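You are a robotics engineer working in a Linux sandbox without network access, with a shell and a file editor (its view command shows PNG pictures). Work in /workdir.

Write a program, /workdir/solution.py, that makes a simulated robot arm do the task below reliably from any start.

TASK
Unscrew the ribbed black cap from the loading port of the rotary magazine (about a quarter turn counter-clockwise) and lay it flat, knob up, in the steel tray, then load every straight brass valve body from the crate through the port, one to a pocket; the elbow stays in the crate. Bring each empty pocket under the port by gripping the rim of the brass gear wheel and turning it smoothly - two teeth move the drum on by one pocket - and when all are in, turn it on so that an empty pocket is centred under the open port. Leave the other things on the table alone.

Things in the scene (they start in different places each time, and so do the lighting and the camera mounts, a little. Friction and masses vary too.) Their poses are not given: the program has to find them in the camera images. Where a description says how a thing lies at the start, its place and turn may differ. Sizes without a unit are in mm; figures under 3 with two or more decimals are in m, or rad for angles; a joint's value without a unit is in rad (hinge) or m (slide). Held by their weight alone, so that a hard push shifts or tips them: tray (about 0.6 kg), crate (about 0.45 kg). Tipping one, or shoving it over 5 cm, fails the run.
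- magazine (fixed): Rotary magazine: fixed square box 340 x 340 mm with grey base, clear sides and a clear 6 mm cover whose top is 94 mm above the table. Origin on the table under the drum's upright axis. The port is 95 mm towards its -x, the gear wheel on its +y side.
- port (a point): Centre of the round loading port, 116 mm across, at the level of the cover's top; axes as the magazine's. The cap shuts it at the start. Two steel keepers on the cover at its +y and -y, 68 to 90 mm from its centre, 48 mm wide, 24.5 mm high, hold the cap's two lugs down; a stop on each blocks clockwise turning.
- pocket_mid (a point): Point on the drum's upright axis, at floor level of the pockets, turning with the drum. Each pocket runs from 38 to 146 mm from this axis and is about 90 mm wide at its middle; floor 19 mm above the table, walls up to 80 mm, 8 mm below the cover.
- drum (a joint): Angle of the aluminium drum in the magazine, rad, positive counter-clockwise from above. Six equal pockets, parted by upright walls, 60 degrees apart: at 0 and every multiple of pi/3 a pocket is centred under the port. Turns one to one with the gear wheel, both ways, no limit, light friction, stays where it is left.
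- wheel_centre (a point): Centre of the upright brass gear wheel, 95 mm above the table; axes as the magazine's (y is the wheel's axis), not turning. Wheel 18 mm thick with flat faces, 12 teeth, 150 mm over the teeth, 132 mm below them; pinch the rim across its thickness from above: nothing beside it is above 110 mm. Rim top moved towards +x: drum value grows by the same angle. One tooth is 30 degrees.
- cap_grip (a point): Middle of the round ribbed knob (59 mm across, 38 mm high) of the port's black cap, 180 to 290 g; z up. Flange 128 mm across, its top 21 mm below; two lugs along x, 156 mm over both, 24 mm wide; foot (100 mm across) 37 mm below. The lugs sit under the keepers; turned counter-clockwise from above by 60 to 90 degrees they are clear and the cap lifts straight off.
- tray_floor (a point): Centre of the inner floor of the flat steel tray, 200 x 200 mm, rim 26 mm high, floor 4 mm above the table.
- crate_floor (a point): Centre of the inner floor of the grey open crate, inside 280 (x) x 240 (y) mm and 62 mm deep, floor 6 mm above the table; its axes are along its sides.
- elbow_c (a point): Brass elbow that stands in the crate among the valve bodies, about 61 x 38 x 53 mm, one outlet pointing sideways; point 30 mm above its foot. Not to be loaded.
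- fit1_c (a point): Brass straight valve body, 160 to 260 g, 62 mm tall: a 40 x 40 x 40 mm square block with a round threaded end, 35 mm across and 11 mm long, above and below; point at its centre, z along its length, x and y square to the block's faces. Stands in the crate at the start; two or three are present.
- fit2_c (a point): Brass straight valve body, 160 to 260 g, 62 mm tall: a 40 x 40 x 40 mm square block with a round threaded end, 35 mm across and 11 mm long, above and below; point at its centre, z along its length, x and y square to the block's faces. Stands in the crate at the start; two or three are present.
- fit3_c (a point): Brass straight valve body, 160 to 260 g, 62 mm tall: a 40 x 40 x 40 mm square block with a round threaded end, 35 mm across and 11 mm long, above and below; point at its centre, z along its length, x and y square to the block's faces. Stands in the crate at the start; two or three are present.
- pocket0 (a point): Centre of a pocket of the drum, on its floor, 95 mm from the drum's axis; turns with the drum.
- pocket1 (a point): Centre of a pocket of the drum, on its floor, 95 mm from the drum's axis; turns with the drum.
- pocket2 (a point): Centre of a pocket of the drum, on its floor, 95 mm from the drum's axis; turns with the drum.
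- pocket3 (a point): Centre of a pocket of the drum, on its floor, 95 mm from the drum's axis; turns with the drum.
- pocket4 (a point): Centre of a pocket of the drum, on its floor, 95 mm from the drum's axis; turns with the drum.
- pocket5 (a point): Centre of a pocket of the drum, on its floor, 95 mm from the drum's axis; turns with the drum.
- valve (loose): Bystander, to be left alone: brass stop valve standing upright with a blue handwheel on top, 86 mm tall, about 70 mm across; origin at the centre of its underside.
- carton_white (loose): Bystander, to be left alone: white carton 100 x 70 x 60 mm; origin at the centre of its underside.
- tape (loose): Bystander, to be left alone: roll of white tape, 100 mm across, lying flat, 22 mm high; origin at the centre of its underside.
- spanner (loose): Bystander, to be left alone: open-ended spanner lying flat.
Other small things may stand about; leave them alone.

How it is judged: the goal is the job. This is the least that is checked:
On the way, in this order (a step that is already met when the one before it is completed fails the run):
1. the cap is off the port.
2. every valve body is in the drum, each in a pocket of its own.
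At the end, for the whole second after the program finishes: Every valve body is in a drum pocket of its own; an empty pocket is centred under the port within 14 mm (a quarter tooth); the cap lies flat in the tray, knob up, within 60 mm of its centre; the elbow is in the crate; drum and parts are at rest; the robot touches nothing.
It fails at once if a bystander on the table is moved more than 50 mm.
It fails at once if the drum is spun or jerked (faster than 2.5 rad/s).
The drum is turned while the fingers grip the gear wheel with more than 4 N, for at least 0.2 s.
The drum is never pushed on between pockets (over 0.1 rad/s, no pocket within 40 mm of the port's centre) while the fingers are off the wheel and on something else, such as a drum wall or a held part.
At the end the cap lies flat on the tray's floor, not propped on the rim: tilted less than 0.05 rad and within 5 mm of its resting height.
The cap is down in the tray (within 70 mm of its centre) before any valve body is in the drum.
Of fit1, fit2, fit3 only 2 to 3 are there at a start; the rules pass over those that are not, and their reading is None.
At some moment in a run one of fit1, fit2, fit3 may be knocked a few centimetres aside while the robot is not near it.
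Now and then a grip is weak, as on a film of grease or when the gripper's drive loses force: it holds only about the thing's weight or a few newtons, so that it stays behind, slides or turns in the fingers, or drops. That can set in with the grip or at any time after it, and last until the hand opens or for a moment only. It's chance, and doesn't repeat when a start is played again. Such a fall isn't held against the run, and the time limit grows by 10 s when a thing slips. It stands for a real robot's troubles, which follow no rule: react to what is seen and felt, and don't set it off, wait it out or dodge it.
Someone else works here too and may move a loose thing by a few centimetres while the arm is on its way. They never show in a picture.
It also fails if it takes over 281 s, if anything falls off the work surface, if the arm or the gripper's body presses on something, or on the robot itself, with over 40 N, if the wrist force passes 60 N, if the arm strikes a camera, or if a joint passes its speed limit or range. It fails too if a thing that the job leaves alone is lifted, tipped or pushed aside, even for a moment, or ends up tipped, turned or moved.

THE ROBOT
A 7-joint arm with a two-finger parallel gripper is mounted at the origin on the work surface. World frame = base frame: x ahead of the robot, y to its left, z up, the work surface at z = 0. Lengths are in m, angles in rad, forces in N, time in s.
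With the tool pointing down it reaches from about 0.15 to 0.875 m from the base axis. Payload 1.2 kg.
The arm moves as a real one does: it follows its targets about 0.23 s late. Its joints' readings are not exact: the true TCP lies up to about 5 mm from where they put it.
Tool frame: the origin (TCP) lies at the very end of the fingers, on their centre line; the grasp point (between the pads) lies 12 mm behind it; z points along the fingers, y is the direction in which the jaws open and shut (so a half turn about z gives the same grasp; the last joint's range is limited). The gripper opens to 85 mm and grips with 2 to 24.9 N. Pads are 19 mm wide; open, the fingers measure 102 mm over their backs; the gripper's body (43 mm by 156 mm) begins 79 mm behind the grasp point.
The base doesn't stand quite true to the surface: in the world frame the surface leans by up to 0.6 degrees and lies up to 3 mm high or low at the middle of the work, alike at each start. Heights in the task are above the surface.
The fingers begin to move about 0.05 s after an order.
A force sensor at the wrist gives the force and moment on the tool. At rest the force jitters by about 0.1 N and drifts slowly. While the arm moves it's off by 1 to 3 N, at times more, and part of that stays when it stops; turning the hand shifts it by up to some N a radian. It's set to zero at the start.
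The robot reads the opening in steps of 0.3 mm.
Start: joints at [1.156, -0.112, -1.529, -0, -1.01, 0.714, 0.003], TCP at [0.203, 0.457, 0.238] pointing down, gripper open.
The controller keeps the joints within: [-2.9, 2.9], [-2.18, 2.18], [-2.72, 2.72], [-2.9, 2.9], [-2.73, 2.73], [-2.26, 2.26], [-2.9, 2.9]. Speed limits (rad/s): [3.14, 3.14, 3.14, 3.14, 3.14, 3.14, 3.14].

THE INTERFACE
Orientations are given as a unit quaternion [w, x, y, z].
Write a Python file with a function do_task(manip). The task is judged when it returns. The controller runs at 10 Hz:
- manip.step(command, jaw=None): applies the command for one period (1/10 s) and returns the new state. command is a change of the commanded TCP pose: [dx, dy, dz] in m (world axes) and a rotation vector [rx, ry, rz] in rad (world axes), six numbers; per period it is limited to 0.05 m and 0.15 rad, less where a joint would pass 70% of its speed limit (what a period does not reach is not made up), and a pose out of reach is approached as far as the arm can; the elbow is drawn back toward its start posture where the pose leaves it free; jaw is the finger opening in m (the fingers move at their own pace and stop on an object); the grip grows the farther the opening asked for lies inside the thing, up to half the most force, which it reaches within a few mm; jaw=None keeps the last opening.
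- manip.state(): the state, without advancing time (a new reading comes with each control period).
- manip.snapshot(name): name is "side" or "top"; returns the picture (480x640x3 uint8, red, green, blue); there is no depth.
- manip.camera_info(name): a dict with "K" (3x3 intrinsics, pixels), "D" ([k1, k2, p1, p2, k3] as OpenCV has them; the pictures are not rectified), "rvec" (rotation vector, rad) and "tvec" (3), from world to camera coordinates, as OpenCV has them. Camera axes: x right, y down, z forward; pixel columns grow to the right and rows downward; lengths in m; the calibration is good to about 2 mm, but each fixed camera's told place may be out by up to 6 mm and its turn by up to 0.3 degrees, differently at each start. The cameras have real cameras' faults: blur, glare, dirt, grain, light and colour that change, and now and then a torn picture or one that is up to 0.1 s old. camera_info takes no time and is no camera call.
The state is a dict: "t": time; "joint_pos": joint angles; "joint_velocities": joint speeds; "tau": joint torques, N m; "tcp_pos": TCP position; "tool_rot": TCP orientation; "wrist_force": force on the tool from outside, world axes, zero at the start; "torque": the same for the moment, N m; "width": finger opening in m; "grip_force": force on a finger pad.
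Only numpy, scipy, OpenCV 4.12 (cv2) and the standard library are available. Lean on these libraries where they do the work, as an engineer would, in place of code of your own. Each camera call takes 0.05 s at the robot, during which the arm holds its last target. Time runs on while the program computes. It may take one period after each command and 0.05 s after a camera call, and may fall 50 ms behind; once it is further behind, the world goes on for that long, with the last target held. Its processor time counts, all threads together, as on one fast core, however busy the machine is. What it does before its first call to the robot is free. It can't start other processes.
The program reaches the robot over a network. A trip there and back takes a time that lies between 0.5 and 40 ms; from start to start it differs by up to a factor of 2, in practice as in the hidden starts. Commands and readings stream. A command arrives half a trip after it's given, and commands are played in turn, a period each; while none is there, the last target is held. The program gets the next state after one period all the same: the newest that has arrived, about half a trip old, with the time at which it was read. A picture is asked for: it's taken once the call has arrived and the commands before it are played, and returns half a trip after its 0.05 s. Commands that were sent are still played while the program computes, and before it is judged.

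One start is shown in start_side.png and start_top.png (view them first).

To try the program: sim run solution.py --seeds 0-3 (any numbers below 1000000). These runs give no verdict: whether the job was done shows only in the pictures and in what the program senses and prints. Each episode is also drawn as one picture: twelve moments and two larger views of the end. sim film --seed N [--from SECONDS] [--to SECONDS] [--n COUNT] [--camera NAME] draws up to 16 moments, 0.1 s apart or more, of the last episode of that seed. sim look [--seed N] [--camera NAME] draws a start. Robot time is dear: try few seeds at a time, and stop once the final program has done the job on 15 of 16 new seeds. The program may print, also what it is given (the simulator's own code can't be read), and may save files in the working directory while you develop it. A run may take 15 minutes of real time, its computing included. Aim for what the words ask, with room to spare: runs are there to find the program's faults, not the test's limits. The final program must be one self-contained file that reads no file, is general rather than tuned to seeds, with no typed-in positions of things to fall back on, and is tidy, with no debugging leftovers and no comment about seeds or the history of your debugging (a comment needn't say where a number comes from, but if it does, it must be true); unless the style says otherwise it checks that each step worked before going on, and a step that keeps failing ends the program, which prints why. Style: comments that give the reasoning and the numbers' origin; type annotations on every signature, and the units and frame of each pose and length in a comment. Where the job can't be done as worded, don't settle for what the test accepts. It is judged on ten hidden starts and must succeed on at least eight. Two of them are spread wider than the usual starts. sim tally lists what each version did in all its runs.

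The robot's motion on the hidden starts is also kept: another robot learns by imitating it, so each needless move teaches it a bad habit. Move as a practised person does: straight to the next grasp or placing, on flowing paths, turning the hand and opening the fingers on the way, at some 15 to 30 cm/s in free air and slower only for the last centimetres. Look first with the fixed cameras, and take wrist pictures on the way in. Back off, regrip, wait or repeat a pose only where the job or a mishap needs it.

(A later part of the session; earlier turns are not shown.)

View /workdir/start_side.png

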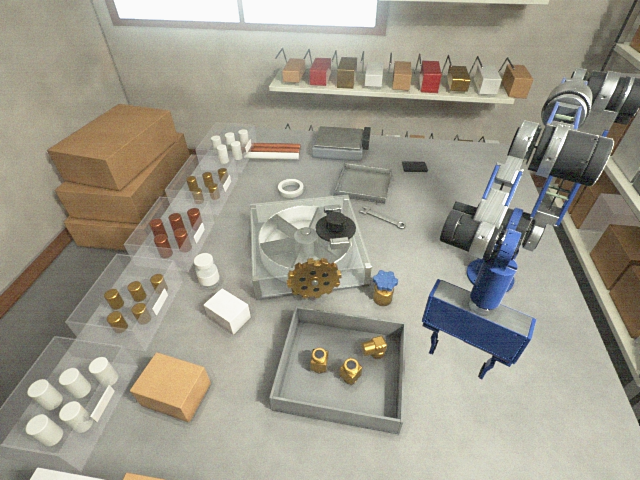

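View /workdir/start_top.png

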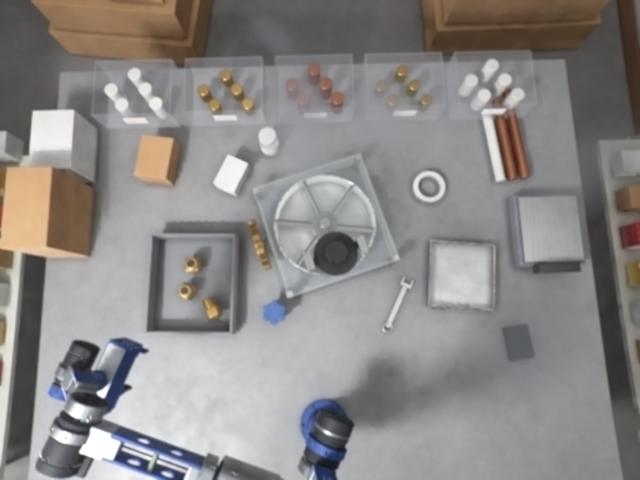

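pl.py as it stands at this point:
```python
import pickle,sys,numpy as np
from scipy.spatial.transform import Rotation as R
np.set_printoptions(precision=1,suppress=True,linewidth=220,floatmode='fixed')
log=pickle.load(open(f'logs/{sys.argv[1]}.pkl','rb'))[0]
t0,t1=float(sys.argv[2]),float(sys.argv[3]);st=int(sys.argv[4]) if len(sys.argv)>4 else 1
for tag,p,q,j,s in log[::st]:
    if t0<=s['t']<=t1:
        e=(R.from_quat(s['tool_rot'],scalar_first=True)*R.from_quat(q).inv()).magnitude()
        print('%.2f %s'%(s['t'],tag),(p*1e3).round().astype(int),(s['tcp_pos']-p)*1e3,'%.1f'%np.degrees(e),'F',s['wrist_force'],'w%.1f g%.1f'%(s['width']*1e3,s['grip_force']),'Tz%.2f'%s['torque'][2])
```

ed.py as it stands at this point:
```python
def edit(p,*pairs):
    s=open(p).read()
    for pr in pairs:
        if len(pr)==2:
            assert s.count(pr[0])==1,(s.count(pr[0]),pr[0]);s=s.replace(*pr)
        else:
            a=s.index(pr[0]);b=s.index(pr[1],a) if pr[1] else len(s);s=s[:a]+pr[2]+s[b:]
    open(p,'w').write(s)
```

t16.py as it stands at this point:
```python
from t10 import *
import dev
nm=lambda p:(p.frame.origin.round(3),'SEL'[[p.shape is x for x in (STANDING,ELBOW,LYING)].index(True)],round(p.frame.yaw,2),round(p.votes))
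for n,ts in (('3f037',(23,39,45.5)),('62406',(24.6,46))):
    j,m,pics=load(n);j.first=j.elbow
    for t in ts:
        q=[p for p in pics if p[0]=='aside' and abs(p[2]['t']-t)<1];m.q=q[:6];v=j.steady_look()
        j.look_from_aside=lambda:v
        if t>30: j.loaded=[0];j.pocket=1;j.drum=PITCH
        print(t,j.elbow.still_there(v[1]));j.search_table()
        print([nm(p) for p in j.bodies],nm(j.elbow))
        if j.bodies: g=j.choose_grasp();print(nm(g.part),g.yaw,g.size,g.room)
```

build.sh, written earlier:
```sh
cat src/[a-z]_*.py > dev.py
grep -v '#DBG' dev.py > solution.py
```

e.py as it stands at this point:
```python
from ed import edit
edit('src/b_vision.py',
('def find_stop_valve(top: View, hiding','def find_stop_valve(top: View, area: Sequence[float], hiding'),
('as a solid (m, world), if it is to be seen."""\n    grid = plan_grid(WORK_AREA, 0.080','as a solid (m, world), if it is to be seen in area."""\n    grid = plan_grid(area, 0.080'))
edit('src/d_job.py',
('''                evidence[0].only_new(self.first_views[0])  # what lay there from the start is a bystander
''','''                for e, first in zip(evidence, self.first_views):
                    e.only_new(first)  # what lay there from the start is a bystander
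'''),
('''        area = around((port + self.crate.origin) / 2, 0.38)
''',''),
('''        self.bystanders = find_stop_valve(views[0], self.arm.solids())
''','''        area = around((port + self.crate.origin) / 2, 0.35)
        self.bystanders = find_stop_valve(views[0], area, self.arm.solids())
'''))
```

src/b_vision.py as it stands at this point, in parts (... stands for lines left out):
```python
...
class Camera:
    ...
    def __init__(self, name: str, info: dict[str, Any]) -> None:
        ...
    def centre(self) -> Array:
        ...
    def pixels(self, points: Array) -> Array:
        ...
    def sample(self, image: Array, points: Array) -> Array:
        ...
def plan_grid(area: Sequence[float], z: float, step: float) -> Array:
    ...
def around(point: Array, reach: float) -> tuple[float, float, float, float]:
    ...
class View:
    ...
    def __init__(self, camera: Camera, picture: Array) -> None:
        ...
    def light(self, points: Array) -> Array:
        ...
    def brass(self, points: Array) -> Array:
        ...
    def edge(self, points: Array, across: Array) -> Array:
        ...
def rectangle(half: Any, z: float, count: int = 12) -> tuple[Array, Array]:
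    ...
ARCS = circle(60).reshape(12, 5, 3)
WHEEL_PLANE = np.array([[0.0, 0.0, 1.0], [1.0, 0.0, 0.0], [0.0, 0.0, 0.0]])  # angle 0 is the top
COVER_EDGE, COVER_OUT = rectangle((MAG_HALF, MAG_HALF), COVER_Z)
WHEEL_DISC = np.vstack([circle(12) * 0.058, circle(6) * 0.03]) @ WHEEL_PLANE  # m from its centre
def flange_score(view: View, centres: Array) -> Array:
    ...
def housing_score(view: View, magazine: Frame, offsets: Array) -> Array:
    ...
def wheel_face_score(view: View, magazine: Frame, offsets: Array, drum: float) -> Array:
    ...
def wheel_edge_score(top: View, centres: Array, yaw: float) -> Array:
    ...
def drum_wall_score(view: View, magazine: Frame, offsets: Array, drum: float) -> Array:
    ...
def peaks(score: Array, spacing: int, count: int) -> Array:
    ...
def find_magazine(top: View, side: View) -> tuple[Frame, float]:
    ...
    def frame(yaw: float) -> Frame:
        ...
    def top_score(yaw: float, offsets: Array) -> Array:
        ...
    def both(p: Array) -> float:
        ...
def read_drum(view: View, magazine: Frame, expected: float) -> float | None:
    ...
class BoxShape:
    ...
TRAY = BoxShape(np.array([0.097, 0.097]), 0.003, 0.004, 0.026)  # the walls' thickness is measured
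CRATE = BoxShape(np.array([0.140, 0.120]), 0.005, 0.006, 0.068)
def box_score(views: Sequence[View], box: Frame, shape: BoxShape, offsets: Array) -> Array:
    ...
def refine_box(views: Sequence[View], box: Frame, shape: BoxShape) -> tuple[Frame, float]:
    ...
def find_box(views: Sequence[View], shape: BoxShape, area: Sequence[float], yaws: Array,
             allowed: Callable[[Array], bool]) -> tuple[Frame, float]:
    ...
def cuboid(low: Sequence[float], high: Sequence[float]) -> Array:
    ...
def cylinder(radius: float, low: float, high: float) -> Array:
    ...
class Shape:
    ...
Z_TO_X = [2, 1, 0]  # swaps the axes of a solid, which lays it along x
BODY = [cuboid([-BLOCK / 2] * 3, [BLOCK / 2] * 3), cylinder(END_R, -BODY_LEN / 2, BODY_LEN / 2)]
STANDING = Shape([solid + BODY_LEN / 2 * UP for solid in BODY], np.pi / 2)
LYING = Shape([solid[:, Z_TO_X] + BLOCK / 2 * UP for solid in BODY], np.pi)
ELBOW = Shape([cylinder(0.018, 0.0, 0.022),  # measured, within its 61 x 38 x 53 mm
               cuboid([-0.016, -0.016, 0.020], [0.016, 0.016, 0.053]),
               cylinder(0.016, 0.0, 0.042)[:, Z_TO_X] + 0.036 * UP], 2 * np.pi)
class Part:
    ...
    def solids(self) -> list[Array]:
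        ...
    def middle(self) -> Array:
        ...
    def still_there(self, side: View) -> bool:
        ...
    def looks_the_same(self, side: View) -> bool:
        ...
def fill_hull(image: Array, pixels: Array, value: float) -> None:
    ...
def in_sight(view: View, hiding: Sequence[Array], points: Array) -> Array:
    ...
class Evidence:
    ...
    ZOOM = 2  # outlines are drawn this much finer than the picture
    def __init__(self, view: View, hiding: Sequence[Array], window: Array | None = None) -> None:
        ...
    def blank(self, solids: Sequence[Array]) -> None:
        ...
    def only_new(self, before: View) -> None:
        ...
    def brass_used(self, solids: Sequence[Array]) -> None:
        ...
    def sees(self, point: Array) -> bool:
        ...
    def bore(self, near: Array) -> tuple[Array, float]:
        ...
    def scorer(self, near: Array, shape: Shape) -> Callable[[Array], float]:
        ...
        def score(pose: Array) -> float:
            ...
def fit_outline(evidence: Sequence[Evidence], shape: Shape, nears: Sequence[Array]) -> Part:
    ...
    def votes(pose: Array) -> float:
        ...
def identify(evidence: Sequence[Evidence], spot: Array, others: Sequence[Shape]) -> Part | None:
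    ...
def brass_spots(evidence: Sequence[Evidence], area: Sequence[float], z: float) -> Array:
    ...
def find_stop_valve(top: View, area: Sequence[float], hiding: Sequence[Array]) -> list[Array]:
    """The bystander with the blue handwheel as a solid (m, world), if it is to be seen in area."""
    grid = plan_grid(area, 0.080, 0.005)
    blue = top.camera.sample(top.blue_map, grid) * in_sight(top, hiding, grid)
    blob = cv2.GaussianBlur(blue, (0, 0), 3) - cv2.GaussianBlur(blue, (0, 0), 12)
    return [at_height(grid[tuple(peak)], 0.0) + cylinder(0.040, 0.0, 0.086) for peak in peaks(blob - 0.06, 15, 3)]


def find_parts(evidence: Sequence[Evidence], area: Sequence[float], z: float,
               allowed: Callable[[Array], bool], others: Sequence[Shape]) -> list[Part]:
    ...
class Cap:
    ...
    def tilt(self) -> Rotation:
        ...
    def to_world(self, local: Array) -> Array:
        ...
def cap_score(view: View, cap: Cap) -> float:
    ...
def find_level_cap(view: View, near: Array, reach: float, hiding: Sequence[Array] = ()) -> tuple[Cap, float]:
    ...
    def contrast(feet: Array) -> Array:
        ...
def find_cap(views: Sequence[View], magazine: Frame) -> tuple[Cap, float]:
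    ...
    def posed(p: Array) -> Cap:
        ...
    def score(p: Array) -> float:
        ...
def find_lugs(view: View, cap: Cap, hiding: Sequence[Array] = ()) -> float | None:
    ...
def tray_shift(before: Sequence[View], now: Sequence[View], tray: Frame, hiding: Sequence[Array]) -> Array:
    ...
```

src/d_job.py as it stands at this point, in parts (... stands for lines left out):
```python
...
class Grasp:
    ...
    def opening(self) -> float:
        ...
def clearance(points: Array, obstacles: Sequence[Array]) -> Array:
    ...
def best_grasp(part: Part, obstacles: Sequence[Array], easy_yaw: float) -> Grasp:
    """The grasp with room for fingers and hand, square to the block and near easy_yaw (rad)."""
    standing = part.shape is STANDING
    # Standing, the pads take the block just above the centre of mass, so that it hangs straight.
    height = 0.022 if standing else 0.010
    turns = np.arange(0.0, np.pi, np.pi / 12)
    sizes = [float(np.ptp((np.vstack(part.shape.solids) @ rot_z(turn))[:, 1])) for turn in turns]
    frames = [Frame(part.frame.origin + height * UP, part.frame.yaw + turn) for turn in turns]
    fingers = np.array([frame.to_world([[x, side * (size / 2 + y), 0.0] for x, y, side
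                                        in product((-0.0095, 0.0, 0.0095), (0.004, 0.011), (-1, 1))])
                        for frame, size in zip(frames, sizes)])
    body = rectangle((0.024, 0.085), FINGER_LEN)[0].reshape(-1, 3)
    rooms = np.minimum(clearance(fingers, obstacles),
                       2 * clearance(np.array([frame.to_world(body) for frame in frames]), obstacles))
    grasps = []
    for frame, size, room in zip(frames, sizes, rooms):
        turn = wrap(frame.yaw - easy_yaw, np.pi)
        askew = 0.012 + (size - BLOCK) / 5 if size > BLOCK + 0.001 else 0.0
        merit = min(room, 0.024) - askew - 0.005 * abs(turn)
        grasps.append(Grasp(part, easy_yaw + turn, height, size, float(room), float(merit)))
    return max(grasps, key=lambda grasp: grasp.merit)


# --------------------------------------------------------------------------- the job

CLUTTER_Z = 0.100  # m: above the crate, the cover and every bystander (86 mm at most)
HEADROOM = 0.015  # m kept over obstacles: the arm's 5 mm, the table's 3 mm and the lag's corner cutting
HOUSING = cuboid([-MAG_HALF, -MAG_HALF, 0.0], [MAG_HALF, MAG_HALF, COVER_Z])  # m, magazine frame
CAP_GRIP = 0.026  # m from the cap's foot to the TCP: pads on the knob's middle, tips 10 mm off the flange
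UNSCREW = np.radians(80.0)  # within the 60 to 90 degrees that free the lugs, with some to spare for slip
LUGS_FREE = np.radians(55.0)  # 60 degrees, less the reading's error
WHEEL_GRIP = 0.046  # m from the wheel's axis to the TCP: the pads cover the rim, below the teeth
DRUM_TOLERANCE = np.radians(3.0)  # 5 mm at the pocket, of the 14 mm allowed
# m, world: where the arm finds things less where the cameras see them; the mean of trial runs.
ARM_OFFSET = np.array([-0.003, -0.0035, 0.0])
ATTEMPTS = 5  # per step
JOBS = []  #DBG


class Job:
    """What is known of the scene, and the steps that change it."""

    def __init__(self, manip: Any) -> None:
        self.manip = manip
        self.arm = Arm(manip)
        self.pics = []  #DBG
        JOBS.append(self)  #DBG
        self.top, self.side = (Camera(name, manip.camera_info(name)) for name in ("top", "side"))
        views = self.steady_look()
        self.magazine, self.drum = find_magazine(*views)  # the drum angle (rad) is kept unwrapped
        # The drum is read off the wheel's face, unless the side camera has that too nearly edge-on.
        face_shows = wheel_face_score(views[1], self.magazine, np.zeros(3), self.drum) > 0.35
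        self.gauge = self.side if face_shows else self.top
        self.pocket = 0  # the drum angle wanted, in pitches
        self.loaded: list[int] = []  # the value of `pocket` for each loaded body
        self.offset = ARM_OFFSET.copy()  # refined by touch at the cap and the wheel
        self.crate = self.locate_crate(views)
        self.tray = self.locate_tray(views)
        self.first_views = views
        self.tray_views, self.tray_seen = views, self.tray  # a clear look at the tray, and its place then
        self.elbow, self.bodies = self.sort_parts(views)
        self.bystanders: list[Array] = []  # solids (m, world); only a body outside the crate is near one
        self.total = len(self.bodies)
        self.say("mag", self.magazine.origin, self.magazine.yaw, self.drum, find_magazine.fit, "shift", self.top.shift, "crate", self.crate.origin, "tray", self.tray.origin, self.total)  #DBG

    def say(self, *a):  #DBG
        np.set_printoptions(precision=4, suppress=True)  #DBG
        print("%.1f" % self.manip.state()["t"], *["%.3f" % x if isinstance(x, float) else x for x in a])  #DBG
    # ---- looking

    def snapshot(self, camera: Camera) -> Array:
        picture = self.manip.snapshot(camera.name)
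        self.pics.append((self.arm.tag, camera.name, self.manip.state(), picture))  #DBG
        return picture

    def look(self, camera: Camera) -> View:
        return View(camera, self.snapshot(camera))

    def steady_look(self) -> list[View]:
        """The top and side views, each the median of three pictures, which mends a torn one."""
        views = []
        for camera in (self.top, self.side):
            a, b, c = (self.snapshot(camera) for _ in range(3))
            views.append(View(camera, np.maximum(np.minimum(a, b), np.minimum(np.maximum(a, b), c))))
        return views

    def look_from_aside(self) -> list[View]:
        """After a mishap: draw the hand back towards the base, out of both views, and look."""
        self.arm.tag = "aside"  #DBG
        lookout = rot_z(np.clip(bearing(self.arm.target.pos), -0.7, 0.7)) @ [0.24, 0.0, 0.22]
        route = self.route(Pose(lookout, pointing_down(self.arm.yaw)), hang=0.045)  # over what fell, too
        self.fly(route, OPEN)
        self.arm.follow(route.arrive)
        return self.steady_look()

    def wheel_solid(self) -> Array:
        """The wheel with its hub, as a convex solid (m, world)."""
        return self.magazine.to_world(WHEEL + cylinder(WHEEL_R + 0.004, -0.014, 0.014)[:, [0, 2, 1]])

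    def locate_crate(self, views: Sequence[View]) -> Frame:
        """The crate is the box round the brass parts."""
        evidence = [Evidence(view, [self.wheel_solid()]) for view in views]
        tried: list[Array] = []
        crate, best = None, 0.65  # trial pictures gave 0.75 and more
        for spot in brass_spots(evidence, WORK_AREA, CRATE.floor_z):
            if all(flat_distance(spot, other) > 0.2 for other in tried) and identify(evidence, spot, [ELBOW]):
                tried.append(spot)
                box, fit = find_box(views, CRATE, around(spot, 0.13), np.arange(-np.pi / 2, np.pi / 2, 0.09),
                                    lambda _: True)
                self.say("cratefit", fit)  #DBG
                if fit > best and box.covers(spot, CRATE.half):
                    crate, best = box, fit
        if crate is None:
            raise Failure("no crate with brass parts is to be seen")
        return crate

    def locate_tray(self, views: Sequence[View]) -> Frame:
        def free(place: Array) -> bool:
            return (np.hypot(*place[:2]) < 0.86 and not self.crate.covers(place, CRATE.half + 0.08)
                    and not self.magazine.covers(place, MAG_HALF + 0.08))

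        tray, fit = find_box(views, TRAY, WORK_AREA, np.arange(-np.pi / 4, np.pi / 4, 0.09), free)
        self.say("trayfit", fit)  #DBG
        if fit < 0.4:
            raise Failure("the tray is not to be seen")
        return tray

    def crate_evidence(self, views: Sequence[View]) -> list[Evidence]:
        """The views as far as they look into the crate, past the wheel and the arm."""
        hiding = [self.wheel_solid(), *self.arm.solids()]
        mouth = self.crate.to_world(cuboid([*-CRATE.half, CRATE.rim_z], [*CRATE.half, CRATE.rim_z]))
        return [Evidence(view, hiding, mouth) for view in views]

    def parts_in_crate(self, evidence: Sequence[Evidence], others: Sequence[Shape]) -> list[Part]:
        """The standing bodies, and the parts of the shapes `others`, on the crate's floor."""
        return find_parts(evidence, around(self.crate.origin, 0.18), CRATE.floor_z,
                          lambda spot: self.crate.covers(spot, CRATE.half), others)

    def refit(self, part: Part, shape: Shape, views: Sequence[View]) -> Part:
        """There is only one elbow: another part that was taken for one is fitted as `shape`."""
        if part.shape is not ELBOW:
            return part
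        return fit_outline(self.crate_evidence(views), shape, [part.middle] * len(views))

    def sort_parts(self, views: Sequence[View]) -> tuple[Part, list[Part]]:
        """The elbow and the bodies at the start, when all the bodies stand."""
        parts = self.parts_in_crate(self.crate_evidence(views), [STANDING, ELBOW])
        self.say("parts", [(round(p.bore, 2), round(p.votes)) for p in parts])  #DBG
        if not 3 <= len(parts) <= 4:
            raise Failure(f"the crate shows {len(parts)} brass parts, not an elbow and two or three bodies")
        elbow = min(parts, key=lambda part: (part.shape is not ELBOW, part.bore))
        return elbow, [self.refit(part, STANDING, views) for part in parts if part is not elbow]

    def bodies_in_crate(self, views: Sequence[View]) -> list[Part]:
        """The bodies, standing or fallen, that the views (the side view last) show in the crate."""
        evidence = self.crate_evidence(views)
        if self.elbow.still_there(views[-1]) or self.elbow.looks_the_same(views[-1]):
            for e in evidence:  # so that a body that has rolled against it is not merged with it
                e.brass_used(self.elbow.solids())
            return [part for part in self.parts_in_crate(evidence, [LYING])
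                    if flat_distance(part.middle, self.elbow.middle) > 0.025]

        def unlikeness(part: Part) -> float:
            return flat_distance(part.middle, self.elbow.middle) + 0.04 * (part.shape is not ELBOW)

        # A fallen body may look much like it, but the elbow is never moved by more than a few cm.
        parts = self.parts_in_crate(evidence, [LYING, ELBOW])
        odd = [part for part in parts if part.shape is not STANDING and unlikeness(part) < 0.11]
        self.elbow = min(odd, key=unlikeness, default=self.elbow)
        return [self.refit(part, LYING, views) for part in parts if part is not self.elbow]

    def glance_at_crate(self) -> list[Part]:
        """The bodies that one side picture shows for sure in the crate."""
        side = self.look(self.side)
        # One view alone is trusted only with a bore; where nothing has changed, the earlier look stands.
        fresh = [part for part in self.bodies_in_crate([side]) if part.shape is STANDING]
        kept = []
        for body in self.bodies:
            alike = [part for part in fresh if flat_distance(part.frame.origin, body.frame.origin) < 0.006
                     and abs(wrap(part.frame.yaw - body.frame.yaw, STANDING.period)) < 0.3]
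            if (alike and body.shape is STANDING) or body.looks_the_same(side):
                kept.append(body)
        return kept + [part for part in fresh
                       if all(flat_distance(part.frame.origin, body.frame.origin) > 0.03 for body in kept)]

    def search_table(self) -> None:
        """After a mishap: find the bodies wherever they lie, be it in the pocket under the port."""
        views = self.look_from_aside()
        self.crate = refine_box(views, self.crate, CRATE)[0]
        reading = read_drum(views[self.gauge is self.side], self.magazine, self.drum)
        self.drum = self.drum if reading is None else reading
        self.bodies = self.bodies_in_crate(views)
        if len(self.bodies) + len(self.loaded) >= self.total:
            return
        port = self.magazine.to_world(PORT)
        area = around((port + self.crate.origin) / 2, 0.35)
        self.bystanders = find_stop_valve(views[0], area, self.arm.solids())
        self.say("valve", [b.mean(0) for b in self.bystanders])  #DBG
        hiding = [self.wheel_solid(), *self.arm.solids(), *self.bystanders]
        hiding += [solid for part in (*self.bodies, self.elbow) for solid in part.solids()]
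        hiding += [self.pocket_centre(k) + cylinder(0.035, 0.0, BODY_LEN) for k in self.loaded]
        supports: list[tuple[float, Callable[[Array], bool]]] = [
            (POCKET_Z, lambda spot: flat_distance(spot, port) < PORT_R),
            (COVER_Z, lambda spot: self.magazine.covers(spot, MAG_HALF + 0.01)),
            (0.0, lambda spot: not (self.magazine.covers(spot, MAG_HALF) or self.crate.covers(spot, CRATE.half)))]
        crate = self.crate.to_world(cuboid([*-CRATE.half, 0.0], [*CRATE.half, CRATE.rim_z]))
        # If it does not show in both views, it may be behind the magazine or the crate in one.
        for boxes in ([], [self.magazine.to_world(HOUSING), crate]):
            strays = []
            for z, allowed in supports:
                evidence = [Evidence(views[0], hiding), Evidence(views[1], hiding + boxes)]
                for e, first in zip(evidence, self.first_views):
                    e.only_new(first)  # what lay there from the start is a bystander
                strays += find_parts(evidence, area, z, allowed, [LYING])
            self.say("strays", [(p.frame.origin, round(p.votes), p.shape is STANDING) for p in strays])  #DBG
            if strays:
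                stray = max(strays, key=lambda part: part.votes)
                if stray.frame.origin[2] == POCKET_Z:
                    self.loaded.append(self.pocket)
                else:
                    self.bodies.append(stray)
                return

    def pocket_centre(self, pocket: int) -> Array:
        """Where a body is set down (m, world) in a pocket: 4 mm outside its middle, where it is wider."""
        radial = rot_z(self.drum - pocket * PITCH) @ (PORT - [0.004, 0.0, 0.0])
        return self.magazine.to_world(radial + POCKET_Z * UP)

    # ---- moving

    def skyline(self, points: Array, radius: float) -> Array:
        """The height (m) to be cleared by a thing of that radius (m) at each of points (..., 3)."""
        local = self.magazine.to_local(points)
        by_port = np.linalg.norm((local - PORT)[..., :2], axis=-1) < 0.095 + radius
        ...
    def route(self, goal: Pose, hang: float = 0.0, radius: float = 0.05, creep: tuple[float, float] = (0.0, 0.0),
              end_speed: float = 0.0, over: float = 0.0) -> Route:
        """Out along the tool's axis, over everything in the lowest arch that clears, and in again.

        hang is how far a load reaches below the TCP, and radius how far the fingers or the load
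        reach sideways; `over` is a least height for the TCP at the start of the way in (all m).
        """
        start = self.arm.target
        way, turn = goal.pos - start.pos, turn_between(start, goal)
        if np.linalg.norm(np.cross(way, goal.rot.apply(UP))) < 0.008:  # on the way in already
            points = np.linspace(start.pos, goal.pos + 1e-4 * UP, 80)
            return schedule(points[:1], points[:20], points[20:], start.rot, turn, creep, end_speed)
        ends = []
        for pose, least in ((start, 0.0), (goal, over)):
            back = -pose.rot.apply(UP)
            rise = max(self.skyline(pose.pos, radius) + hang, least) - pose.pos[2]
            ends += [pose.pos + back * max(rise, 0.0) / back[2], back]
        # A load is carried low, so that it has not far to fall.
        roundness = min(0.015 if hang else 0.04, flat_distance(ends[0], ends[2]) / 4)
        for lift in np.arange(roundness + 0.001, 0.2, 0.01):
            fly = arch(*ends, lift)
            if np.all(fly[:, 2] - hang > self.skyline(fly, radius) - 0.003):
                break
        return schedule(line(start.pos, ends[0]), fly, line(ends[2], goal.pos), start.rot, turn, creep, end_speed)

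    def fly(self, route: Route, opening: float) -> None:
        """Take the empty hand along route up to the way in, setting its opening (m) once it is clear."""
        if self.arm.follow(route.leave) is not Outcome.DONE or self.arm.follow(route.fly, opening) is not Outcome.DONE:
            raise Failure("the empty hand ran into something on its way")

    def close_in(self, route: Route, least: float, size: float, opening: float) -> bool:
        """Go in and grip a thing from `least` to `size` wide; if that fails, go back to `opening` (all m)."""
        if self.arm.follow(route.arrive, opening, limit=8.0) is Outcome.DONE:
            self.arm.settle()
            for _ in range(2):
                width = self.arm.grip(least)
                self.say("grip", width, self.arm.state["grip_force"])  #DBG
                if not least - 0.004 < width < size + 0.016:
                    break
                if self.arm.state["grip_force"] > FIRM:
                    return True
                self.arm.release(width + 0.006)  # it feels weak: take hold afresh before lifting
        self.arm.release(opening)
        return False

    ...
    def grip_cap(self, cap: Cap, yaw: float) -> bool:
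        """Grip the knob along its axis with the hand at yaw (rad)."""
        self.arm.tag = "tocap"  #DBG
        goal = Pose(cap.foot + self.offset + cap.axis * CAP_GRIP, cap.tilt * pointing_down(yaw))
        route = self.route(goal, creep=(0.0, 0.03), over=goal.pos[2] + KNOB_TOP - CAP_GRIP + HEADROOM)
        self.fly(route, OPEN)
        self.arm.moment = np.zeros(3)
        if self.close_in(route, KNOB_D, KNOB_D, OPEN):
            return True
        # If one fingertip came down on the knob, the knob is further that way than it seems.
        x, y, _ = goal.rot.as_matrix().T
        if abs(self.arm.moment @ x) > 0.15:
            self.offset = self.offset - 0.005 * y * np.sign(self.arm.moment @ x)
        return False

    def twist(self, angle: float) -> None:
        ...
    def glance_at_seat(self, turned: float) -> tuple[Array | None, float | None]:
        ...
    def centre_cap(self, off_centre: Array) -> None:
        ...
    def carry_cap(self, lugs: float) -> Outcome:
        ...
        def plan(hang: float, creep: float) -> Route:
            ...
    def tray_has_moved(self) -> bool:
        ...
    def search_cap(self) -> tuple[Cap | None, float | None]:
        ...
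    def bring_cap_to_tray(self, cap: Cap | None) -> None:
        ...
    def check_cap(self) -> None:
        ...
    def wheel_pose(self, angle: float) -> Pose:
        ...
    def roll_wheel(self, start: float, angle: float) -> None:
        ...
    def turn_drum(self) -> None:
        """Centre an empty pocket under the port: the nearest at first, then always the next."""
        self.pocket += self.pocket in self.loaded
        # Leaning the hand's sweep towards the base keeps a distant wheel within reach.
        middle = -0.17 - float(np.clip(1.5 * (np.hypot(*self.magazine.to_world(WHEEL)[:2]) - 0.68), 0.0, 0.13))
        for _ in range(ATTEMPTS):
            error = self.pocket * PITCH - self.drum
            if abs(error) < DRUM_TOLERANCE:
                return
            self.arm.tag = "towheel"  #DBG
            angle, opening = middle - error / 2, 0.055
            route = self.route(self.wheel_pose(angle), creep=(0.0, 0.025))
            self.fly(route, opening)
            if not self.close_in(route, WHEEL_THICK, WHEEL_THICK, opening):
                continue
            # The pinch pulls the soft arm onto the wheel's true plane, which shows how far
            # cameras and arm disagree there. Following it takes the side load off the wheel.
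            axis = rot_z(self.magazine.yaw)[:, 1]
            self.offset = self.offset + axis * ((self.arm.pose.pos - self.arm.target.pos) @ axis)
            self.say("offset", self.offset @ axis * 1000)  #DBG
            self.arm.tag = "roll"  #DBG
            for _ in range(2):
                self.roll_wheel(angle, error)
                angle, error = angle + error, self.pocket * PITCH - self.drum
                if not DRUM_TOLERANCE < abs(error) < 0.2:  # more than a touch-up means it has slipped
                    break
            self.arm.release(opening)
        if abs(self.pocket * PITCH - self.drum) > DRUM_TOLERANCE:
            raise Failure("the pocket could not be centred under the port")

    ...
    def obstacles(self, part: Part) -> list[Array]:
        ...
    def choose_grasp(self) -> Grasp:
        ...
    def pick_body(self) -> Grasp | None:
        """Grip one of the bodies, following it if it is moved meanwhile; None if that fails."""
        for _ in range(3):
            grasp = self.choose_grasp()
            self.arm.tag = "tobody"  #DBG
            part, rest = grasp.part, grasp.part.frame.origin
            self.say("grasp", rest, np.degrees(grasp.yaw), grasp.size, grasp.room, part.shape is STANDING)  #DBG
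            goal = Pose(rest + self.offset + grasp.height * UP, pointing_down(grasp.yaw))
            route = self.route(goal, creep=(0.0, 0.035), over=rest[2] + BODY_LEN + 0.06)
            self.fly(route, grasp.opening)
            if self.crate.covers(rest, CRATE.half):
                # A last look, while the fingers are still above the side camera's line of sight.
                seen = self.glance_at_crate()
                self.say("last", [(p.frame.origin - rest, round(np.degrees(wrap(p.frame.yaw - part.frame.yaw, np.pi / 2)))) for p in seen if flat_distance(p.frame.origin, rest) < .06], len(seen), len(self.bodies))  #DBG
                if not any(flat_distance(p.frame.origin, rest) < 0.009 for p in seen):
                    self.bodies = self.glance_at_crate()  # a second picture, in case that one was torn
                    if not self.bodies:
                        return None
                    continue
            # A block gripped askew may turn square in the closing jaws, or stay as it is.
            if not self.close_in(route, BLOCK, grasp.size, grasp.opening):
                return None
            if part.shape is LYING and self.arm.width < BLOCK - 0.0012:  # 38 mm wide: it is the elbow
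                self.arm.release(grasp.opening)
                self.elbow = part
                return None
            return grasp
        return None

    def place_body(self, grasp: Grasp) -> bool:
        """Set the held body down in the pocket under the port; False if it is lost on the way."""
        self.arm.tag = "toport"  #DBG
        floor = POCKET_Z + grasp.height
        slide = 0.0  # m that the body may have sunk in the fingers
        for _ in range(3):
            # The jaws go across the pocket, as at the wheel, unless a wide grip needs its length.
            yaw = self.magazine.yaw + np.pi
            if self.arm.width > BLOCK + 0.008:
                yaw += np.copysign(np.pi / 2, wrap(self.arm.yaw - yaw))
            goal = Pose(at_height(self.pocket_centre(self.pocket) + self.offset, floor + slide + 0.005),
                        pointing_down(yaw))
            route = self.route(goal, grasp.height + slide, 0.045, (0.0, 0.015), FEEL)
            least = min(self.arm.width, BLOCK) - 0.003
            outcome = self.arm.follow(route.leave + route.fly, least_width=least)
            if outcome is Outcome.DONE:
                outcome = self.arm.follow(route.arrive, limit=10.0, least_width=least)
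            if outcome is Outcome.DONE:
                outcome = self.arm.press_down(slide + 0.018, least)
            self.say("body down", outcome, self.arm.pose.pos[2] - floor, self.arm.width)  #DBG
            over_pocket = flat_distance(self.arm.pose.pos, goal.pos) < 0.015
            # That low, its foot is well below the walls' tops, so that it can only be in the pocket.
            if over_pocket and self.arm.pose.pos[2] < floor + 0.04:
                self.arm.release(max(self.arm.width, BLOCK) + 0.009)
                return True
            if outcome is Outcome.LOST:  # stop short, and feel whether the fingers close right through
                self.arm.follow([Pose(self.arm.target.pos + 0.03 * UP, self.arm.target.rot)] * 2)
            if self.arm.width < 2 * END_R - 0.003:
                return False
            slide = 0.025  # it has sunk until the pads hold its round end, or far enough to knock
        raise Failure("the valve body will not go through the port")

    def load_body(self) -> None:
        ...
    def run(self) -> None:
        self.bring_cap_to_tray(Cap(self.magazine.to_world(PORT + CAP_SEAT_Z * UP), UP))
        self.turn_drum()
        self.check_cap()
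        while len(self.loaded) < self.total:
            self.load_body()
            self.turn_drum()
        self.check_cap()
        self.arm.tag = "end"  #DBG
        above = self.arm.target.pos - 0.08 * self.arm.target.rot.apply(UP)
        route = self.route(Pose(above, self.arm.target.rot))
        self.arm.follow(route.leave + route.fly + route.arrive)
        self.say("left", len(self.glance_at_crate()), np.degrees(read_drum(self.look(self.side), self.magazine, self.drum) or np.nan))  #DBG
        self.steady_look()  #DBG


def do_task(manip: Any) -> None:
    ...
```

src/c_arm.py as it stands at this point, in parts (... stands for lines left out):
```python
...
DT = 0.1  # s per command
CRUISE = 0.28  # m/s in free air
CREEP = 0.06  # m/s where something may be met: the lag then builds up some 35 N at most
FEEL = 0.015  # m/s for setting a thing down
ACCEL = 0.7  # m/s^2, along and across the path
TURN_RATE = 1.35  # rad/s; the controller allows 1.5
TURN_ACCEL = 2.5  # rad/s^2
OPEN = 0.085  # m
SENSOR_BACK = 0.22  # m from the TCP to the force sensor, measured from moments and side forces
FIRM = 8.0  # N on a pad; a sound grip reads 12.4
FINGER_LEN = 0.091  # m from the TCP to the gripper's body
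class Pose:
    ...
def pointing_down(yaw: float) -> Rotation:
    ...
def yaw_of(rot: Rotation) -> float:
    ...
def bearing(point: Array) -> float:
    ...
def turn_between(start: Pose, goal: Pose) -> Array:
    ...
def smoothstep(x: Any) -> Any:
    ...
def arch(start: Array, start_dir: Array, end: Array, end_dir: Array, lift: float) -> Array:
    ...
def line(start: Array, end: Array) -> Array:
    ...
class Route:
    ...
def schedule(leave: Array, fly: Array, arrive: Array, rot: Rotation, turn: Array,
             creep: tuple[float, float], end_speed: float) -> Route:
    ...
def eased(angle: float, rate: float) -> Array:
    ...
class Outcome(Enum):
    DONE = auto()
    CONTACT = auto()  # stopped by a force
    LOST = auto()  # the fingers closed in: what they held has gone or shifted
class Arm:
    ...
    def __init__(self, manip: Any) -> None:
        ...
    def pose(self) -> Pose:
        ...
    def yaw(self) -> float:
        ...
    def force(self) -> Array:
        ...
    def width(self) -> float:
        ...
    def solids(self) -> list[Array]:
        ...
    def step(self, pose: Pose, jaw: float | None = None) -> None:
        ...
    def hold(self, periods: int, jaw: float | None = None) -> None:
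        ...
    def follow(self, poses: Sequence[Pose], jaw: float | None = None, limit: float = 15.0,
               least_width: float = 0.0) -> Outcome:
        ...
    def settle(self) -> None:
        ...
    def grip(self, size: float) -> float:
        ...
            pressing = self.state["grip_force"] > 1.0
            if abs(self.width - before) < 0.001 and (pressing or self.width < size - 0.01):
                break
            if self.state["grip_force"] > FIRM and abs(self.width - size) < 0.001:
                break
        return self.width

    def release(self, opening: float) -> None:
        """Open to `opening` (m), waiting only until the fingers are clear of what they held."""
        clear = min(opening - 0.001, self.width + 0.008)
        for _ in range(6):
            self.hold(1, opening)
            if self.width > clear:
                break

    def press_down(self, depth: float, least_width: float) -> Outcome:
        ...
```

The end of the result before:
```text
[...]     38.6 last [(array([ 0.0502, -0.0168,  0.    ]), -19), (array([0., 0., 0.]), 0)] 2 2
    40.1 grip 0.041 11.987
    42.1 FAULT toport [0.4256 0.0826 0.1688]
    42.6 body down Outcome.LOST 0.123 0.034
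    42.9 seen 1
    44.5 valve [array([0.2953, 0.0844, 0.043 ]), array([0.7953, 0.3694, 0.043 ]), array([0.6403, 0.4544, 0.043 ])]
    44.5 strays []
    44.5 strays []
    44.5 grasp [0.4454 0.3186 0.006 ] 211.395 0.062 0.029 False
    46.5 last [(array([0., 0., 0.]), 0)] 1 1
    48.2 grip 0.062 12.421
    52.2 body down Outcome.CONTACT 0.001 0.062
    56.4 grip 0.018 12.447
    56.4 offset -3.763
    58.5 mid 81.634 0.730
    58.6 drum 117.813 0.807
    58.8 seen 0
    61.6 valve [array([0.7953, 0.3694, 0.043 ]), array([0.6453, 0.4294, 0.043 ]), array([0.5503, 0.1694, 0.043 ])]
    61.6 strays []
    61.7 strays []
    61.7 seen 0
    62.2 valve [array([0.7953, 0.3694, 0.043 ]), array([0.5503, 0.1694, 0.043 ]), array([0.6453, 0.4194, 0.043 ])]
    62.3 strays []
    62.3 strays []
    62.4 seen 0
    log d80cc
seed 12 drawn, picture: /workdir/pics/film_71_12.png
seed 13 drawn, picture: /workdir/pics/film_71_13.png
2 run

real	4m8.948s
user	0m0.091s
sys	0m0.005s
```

```bash
cd /workdir && python3 pl.py f5146 27.8 29.0 1; python3 pl.py f5146 54.2 57.3 2; python3 - <<'E'
import pickle,cv2,numpy as np
rows=[]
for n,ts in(('f5146',(29.1,42.4,49)),('d80cc',(38.5,44.4,61.5))):
    log,pics,info=pickle.load(open(f'logs/{n}.pkl','rb'))
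    r=[]
    for t in ts:
        p=min([p for p in pics if p[1]=='side'],key=lambda p:abs(p[2]['t']-t));r.append(p[3][170:420,190:490])
    p=min([p for p in pics if p[1]=='top'],key=lambda p:abs(p[2]['t']-t));r.append(p[3][130:380,110:410])
    rows.append(np.hstack(r))
cv2.imwrite('pics/z1.png',cv2.resize(np.vstack(rows),None,fx=1.6,fy=1.6,interpolation=cv2.INTER_CUBIC)[...,::-1])
E
```

View /workdir/pics/z1.png

```text
27.82 tobody [590 391  28] [ 0.1  0.2 10.8] 0.0 F [-0.6  0.5  0.3] w51.9 g0.0 Tz-0.01
27.93 tobody [590 391  28] [-0.2  0.1  5.5] 0.0 F [-0.8 -0.1  0.3] w51.9 g0.0 Tz-0.03
28.02 tobody [590 391  28] [-0.3  0.1  2.2] 0.0 F [-0.4  0.1  0.1] w51.9 g0.0 Tz-0.02
28.12 tobody [590 391  28] [-0.2  0.1  0.7] 0.0 F [-0.3  0.0  0.4] w49.9 g0.0 Tz-0.01
28.23 tobody [590 391  28] [-0.0  0.9  0.3] 0.1 F [ 0.1 -0.4  1.0] w40.1 g12.4 Tz-0.02
28.32 toport [590 391  31] [-0.2  1.0 -3.2] 0.1 F [-0.7  0.6  1.4] w40.1 g12.4 Tz-0.02
28.43 toport [590 391  42] [ -0.2   1.0 -13.4] 0.1 F [-0.3  0.8  1.1] w40.1 g9.5 Tz-0.03
28.52 toport [590 391  59] [ -2.2  -0.5 -30.2] 0.4 F [ 0.0  0.7 -0.9] w40.1 g7.4 Tz-0.01
28.62 toport [590 391  82] [ -5.1  -2.6 -47.0] 1.0 F [-0.7  0.2 -1.5] w40.1 g7.4 Tz-0.02
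28.73 toport [590 391 110] [ -3.2  -1.7 -56.7] 0.7 F [-0.4  0.4 -1.5] w39.6 g7.3 Tz-0.02
28.82 toport [590 391 136] [ -1.0  -0.8 -58.7] 0.4 F [-0.4 -0.3 -0.1] w28.2 g0.0 Tz-0.02
28.93 toport [590 391 166] [  1.4   0.8 -62.4] 0.1 F [-0.6  0.5  0.3] w25.5 g0.0 Tz-0.02
54.34 toport [453  22  44] [ 1.5  0.3 27.6] 0.2 F [-0.2 -0.3 -3.4] w67.5 g12.4 Tz-0.01
54.54 toport [453  22  34] [ 0.3  0.1 14.6] 0.1 F [ 0.3 -0.1 -2.5] w67.5 g12.4 Tz-0.00
54.74 toport [453  22  31] [2.6 0.3 6.6] 0.5 F [ 0.7 -0.8 -2.4] w67.5 g12.5 Tz-0.00
54.94 toport [453  22  28] [3.3 1.5 5.2] 0.6 F [1.8 0.3 1.1] w67.5 g14.9 Tz0.00
55.14 toport [453  22  25] [3.7 2.1 4.6] 0.5 F [1.6 0.7 5.3] w67.5 g14.3 Tz-0.01
55.34 toport [453  22  30] [ 4.9  1.9 -0.2] 0.8 F [3.3 1.8 4.5] w69.6 g2.5 Tz-0.03
55.54 towheel [453  22  33] [ 8.7  2.5 -3.2] 1.3 F [7.3 2.6 2.9] w76.4 g4.5 Tz-0.07
55.74 towheel [453  22  61] [  8.8   2.6 -30.1] 1.4 F [ 10.4   2.8 -11.5] w76.4 g6.0 Tz-0.02
55.94 towheel [463  25  28] [-4.3 -0.7 10.6] 0.5 F [3.4 1.3 6.2] w76.4 g2.4 Tz-0.02
```

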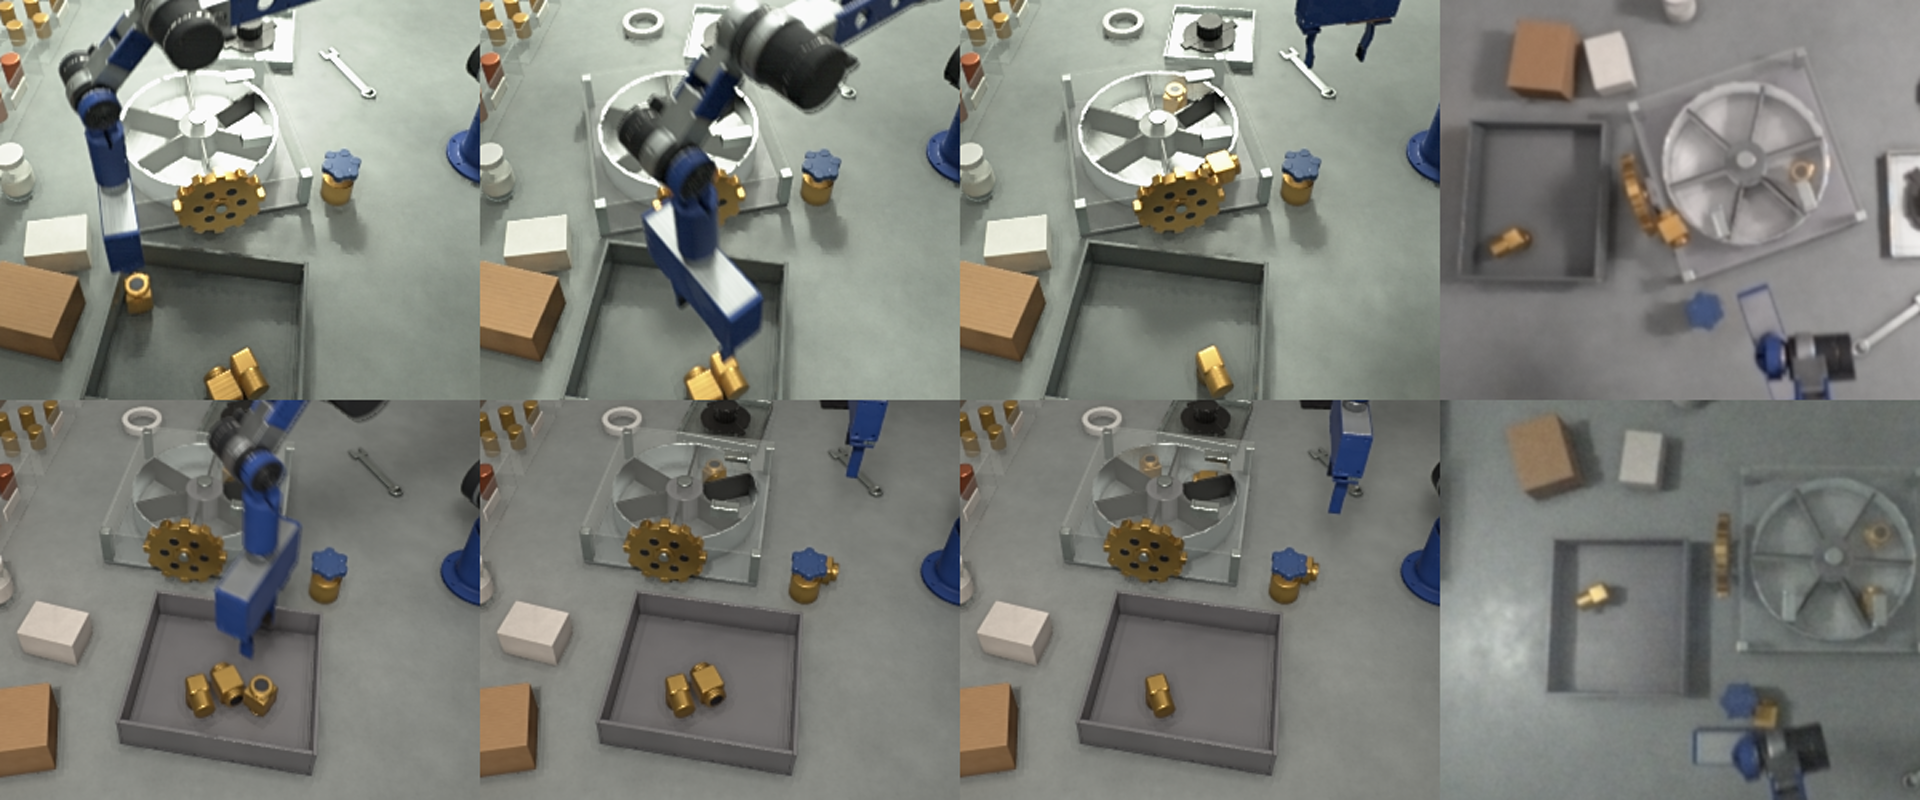

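```bash
cd /workdir && cat > e.py <<'E'
from ed import edit
edit('src/b_vision.py',
('''    blue = top.camera.sample(top.blue_map, grid) * in_sight''','''    blue = np.maximum(top.camera.sample(top.blue_map, grid), 0.0) * in_sight'''))
edit('src/d_job.py',
('''        lookout = rot_z(np.clip(''','''        return self.steady_look()''','''        here = self.arm.target.pos
        direction = np.clip(bearing(here), -0.7, 0.7)
        if np.hypot(*here[:2]) < LOOKOUT[0] + 0.005:  # that look has failed: the arm may be what hides it
            direction = -np.copysign(0.7, direction)
        goal = Pose(rot_z(direction) @ LOOKOUT, pointing_down(self.arm.yaw + direction - bearing(here)))
        self.arm.follow(self.fly(goal, OPEN, hang=0.045).arrive)  # high enough to pass what has fallen
'''),
('''ATTEMPTS = 5''','''LOOKOUT = np.array([0.24, 0.0, 0.22])  # m, world, before turning about the base: the hand is out of the way
ATTEMPTS = 5'''),
('''        if np.linalg.norm(np.cross(way, goal.rot.apply(UP))) < 0.008:''','''        ends = []''','''        if np.linalg.norm(way) < 0.002:
            return Route([], [Pose(goal.pos, Rotation.from_rotvec(turn * a) * start.rot) for a in eased(1.0, 0.5)], [])
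        if np.linalg.norm(np.cross(way, goal.rot.apply(UP))) < 0.008:  # on the way in already
            points = np.linspace(start.pos, goal.pos, 80)
            return schedule(points[:1], points[:20], points[20:], start.rot, turn, creep, end_speed)
'''),
('''    def fly(self, route''','''    def close_in''','''    def fly(self, goal: Pose, opening: float, hang: float = 0.0, creep: float = 0.0, over: float = 0.0) -> Route:
        """Take the empty hand up to the way in to goal, setting its opening once it is clear.

        creep is the length taken slowly at the end; hang and over are as for `route` (all m).
        """
        for tries in range(3):  # a finger that catches on the way out gives way, and goes on slowly
            route = self.route(goal, hang, creep=(0.05 * bool(tries), creep), over=over)
            if self.arm.follow(route.leave) is Outcome.DONE and self.arm.follow(route.fly, opening) is Outcome.DONE:
                return route
            self.say("bump", self.arm.push)  #DBG
        raise Failure("the empty hand keeps running into something on its way")

'''),
('''        route = self.route(goal, creep=(0.0, 0.03), over=goal.pos[2] + KNOB_TOP - CAP_GRIP + HEADROOM)
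        self.fly(route, OPEN)
''','''        route = self.fly(goal, OPEN, creep=0.03, over=goal.pos[2] + KNOB_TOP - CAP_GRIP + HEADROOM)
'''),
('''            route = self.route(self.wheel_pose(angle), creep=(0.0, 0.025))
            self.fly(route, opening)
''','''            route = self.fly(self.wheel_pose(angle), opening, creep=0.025)
'''),
('''            route = self.route(goal, creep=(0.0, 0.035), over=rest[2] + BODY_LEN + 0.06)
            self.fly(route, grasp.opening)
''','''            route = self.fly(goal, grasp.opening, creep=0.035, over=rest[2] + BODY_LEN + 0.06)
'''),
('''        route = self.route(Pose(above, self.arm.target.rot))
        self.arm.follow(route.leave + route.fly + route.arrive)
''','''        self.arm.follow(self.fly(Pose(above, self.arm.target.rot), self.arm.width).arrive)
'''),
('''    def pocket_centre(self''','''    # ---- moving''','''    def pocket_centre(self, pocket: int, outward: float = 0.0) -> Array:
        """The middle (m, world) of a pocket's floor, or a point `outward` (m) from there."""
        radial = rot_z(self.drum - pocket * PITCH) @ (PORT - [outward, 0.0, 0.0])
        return self.magazine.to_world(radial + POCKET_Z * UP)

'''),
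('''            # The jaws go across the pocket, as at the wheel''','''            route = self.route(goal, grasp.height''','''            # The jaws go across the pocket, as at the wheel, and a little outward, where it is wider.
            yaw, outward = self.magazine.yaw + np.pi, 0.004
            if self.arm.width > BLOCK + 0.008:  # a wide grip needs its length: 38 to 146 mm from the axis
                yaw, outward = yaw + np.copysign(np.pi / 2, wrap(self.arm.yaw - yaw)), -0.004
            place = self.pocket_centre(self.pocket, outward) + self.offset
            goal = Pose(at_height(place, floor + slide + 0.005), pointing_down(yaw))
'''))
E
python3 e.py; sh build.sh; python3 t16.py | grep -A3 '^4[56].* [TF]'; grep -n "def release" -A8 src/c_arm.py
```

```text
45.5 True
45.5 valve [array([0.3373, 0.1332, 0.043 ])]
45.5 strays [(array([0.4405, 0.0825, 0.    ]), 318, False)]
[(array([0.444, 0.272, 0.006]), 'L', 0.65, 435), (array([0.44 , 0.083, 0.   ]), 'L', 2.11, 318)] (array([0.476, 0.357, 0.006]), 'E', 1.24, 385)
(array([0.44 , 0.083, 0.   ]), 'L', 2.11, 318) 2.105359608566035 0.04 -0.022235969424849844
0.3 cratefit 0.531
--
46 False
46.1 valve []
46.1 strays [(array([0.4513, 0.2691, 0.    ]), 232, True)]
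[(array([0.451, 0.269, 0.   ]), 'S', 1.01, 232)] (array([0.439, 0.531, 0.006]), 'L', 2.36, 571)
(array([0.451, 0.269, 0.   ]), 'S', 1.01, 232) 4.154893254371041 0.04 -0.026517658891955315
233:    def release(self, opening: float) -> None:
234-        """Open to `opening` (m), waiting only until the fingers are clear of what they held."""
235-        clear = min(opening - 0.001, self.width + 0.008)
236-        for _ in range(6):
237-            self.hold(1, opening)
238-            if self.width > clear:
239-                break
240-
241-    def press_down(self, depth: float, least_width: float) -> Outcome:
```

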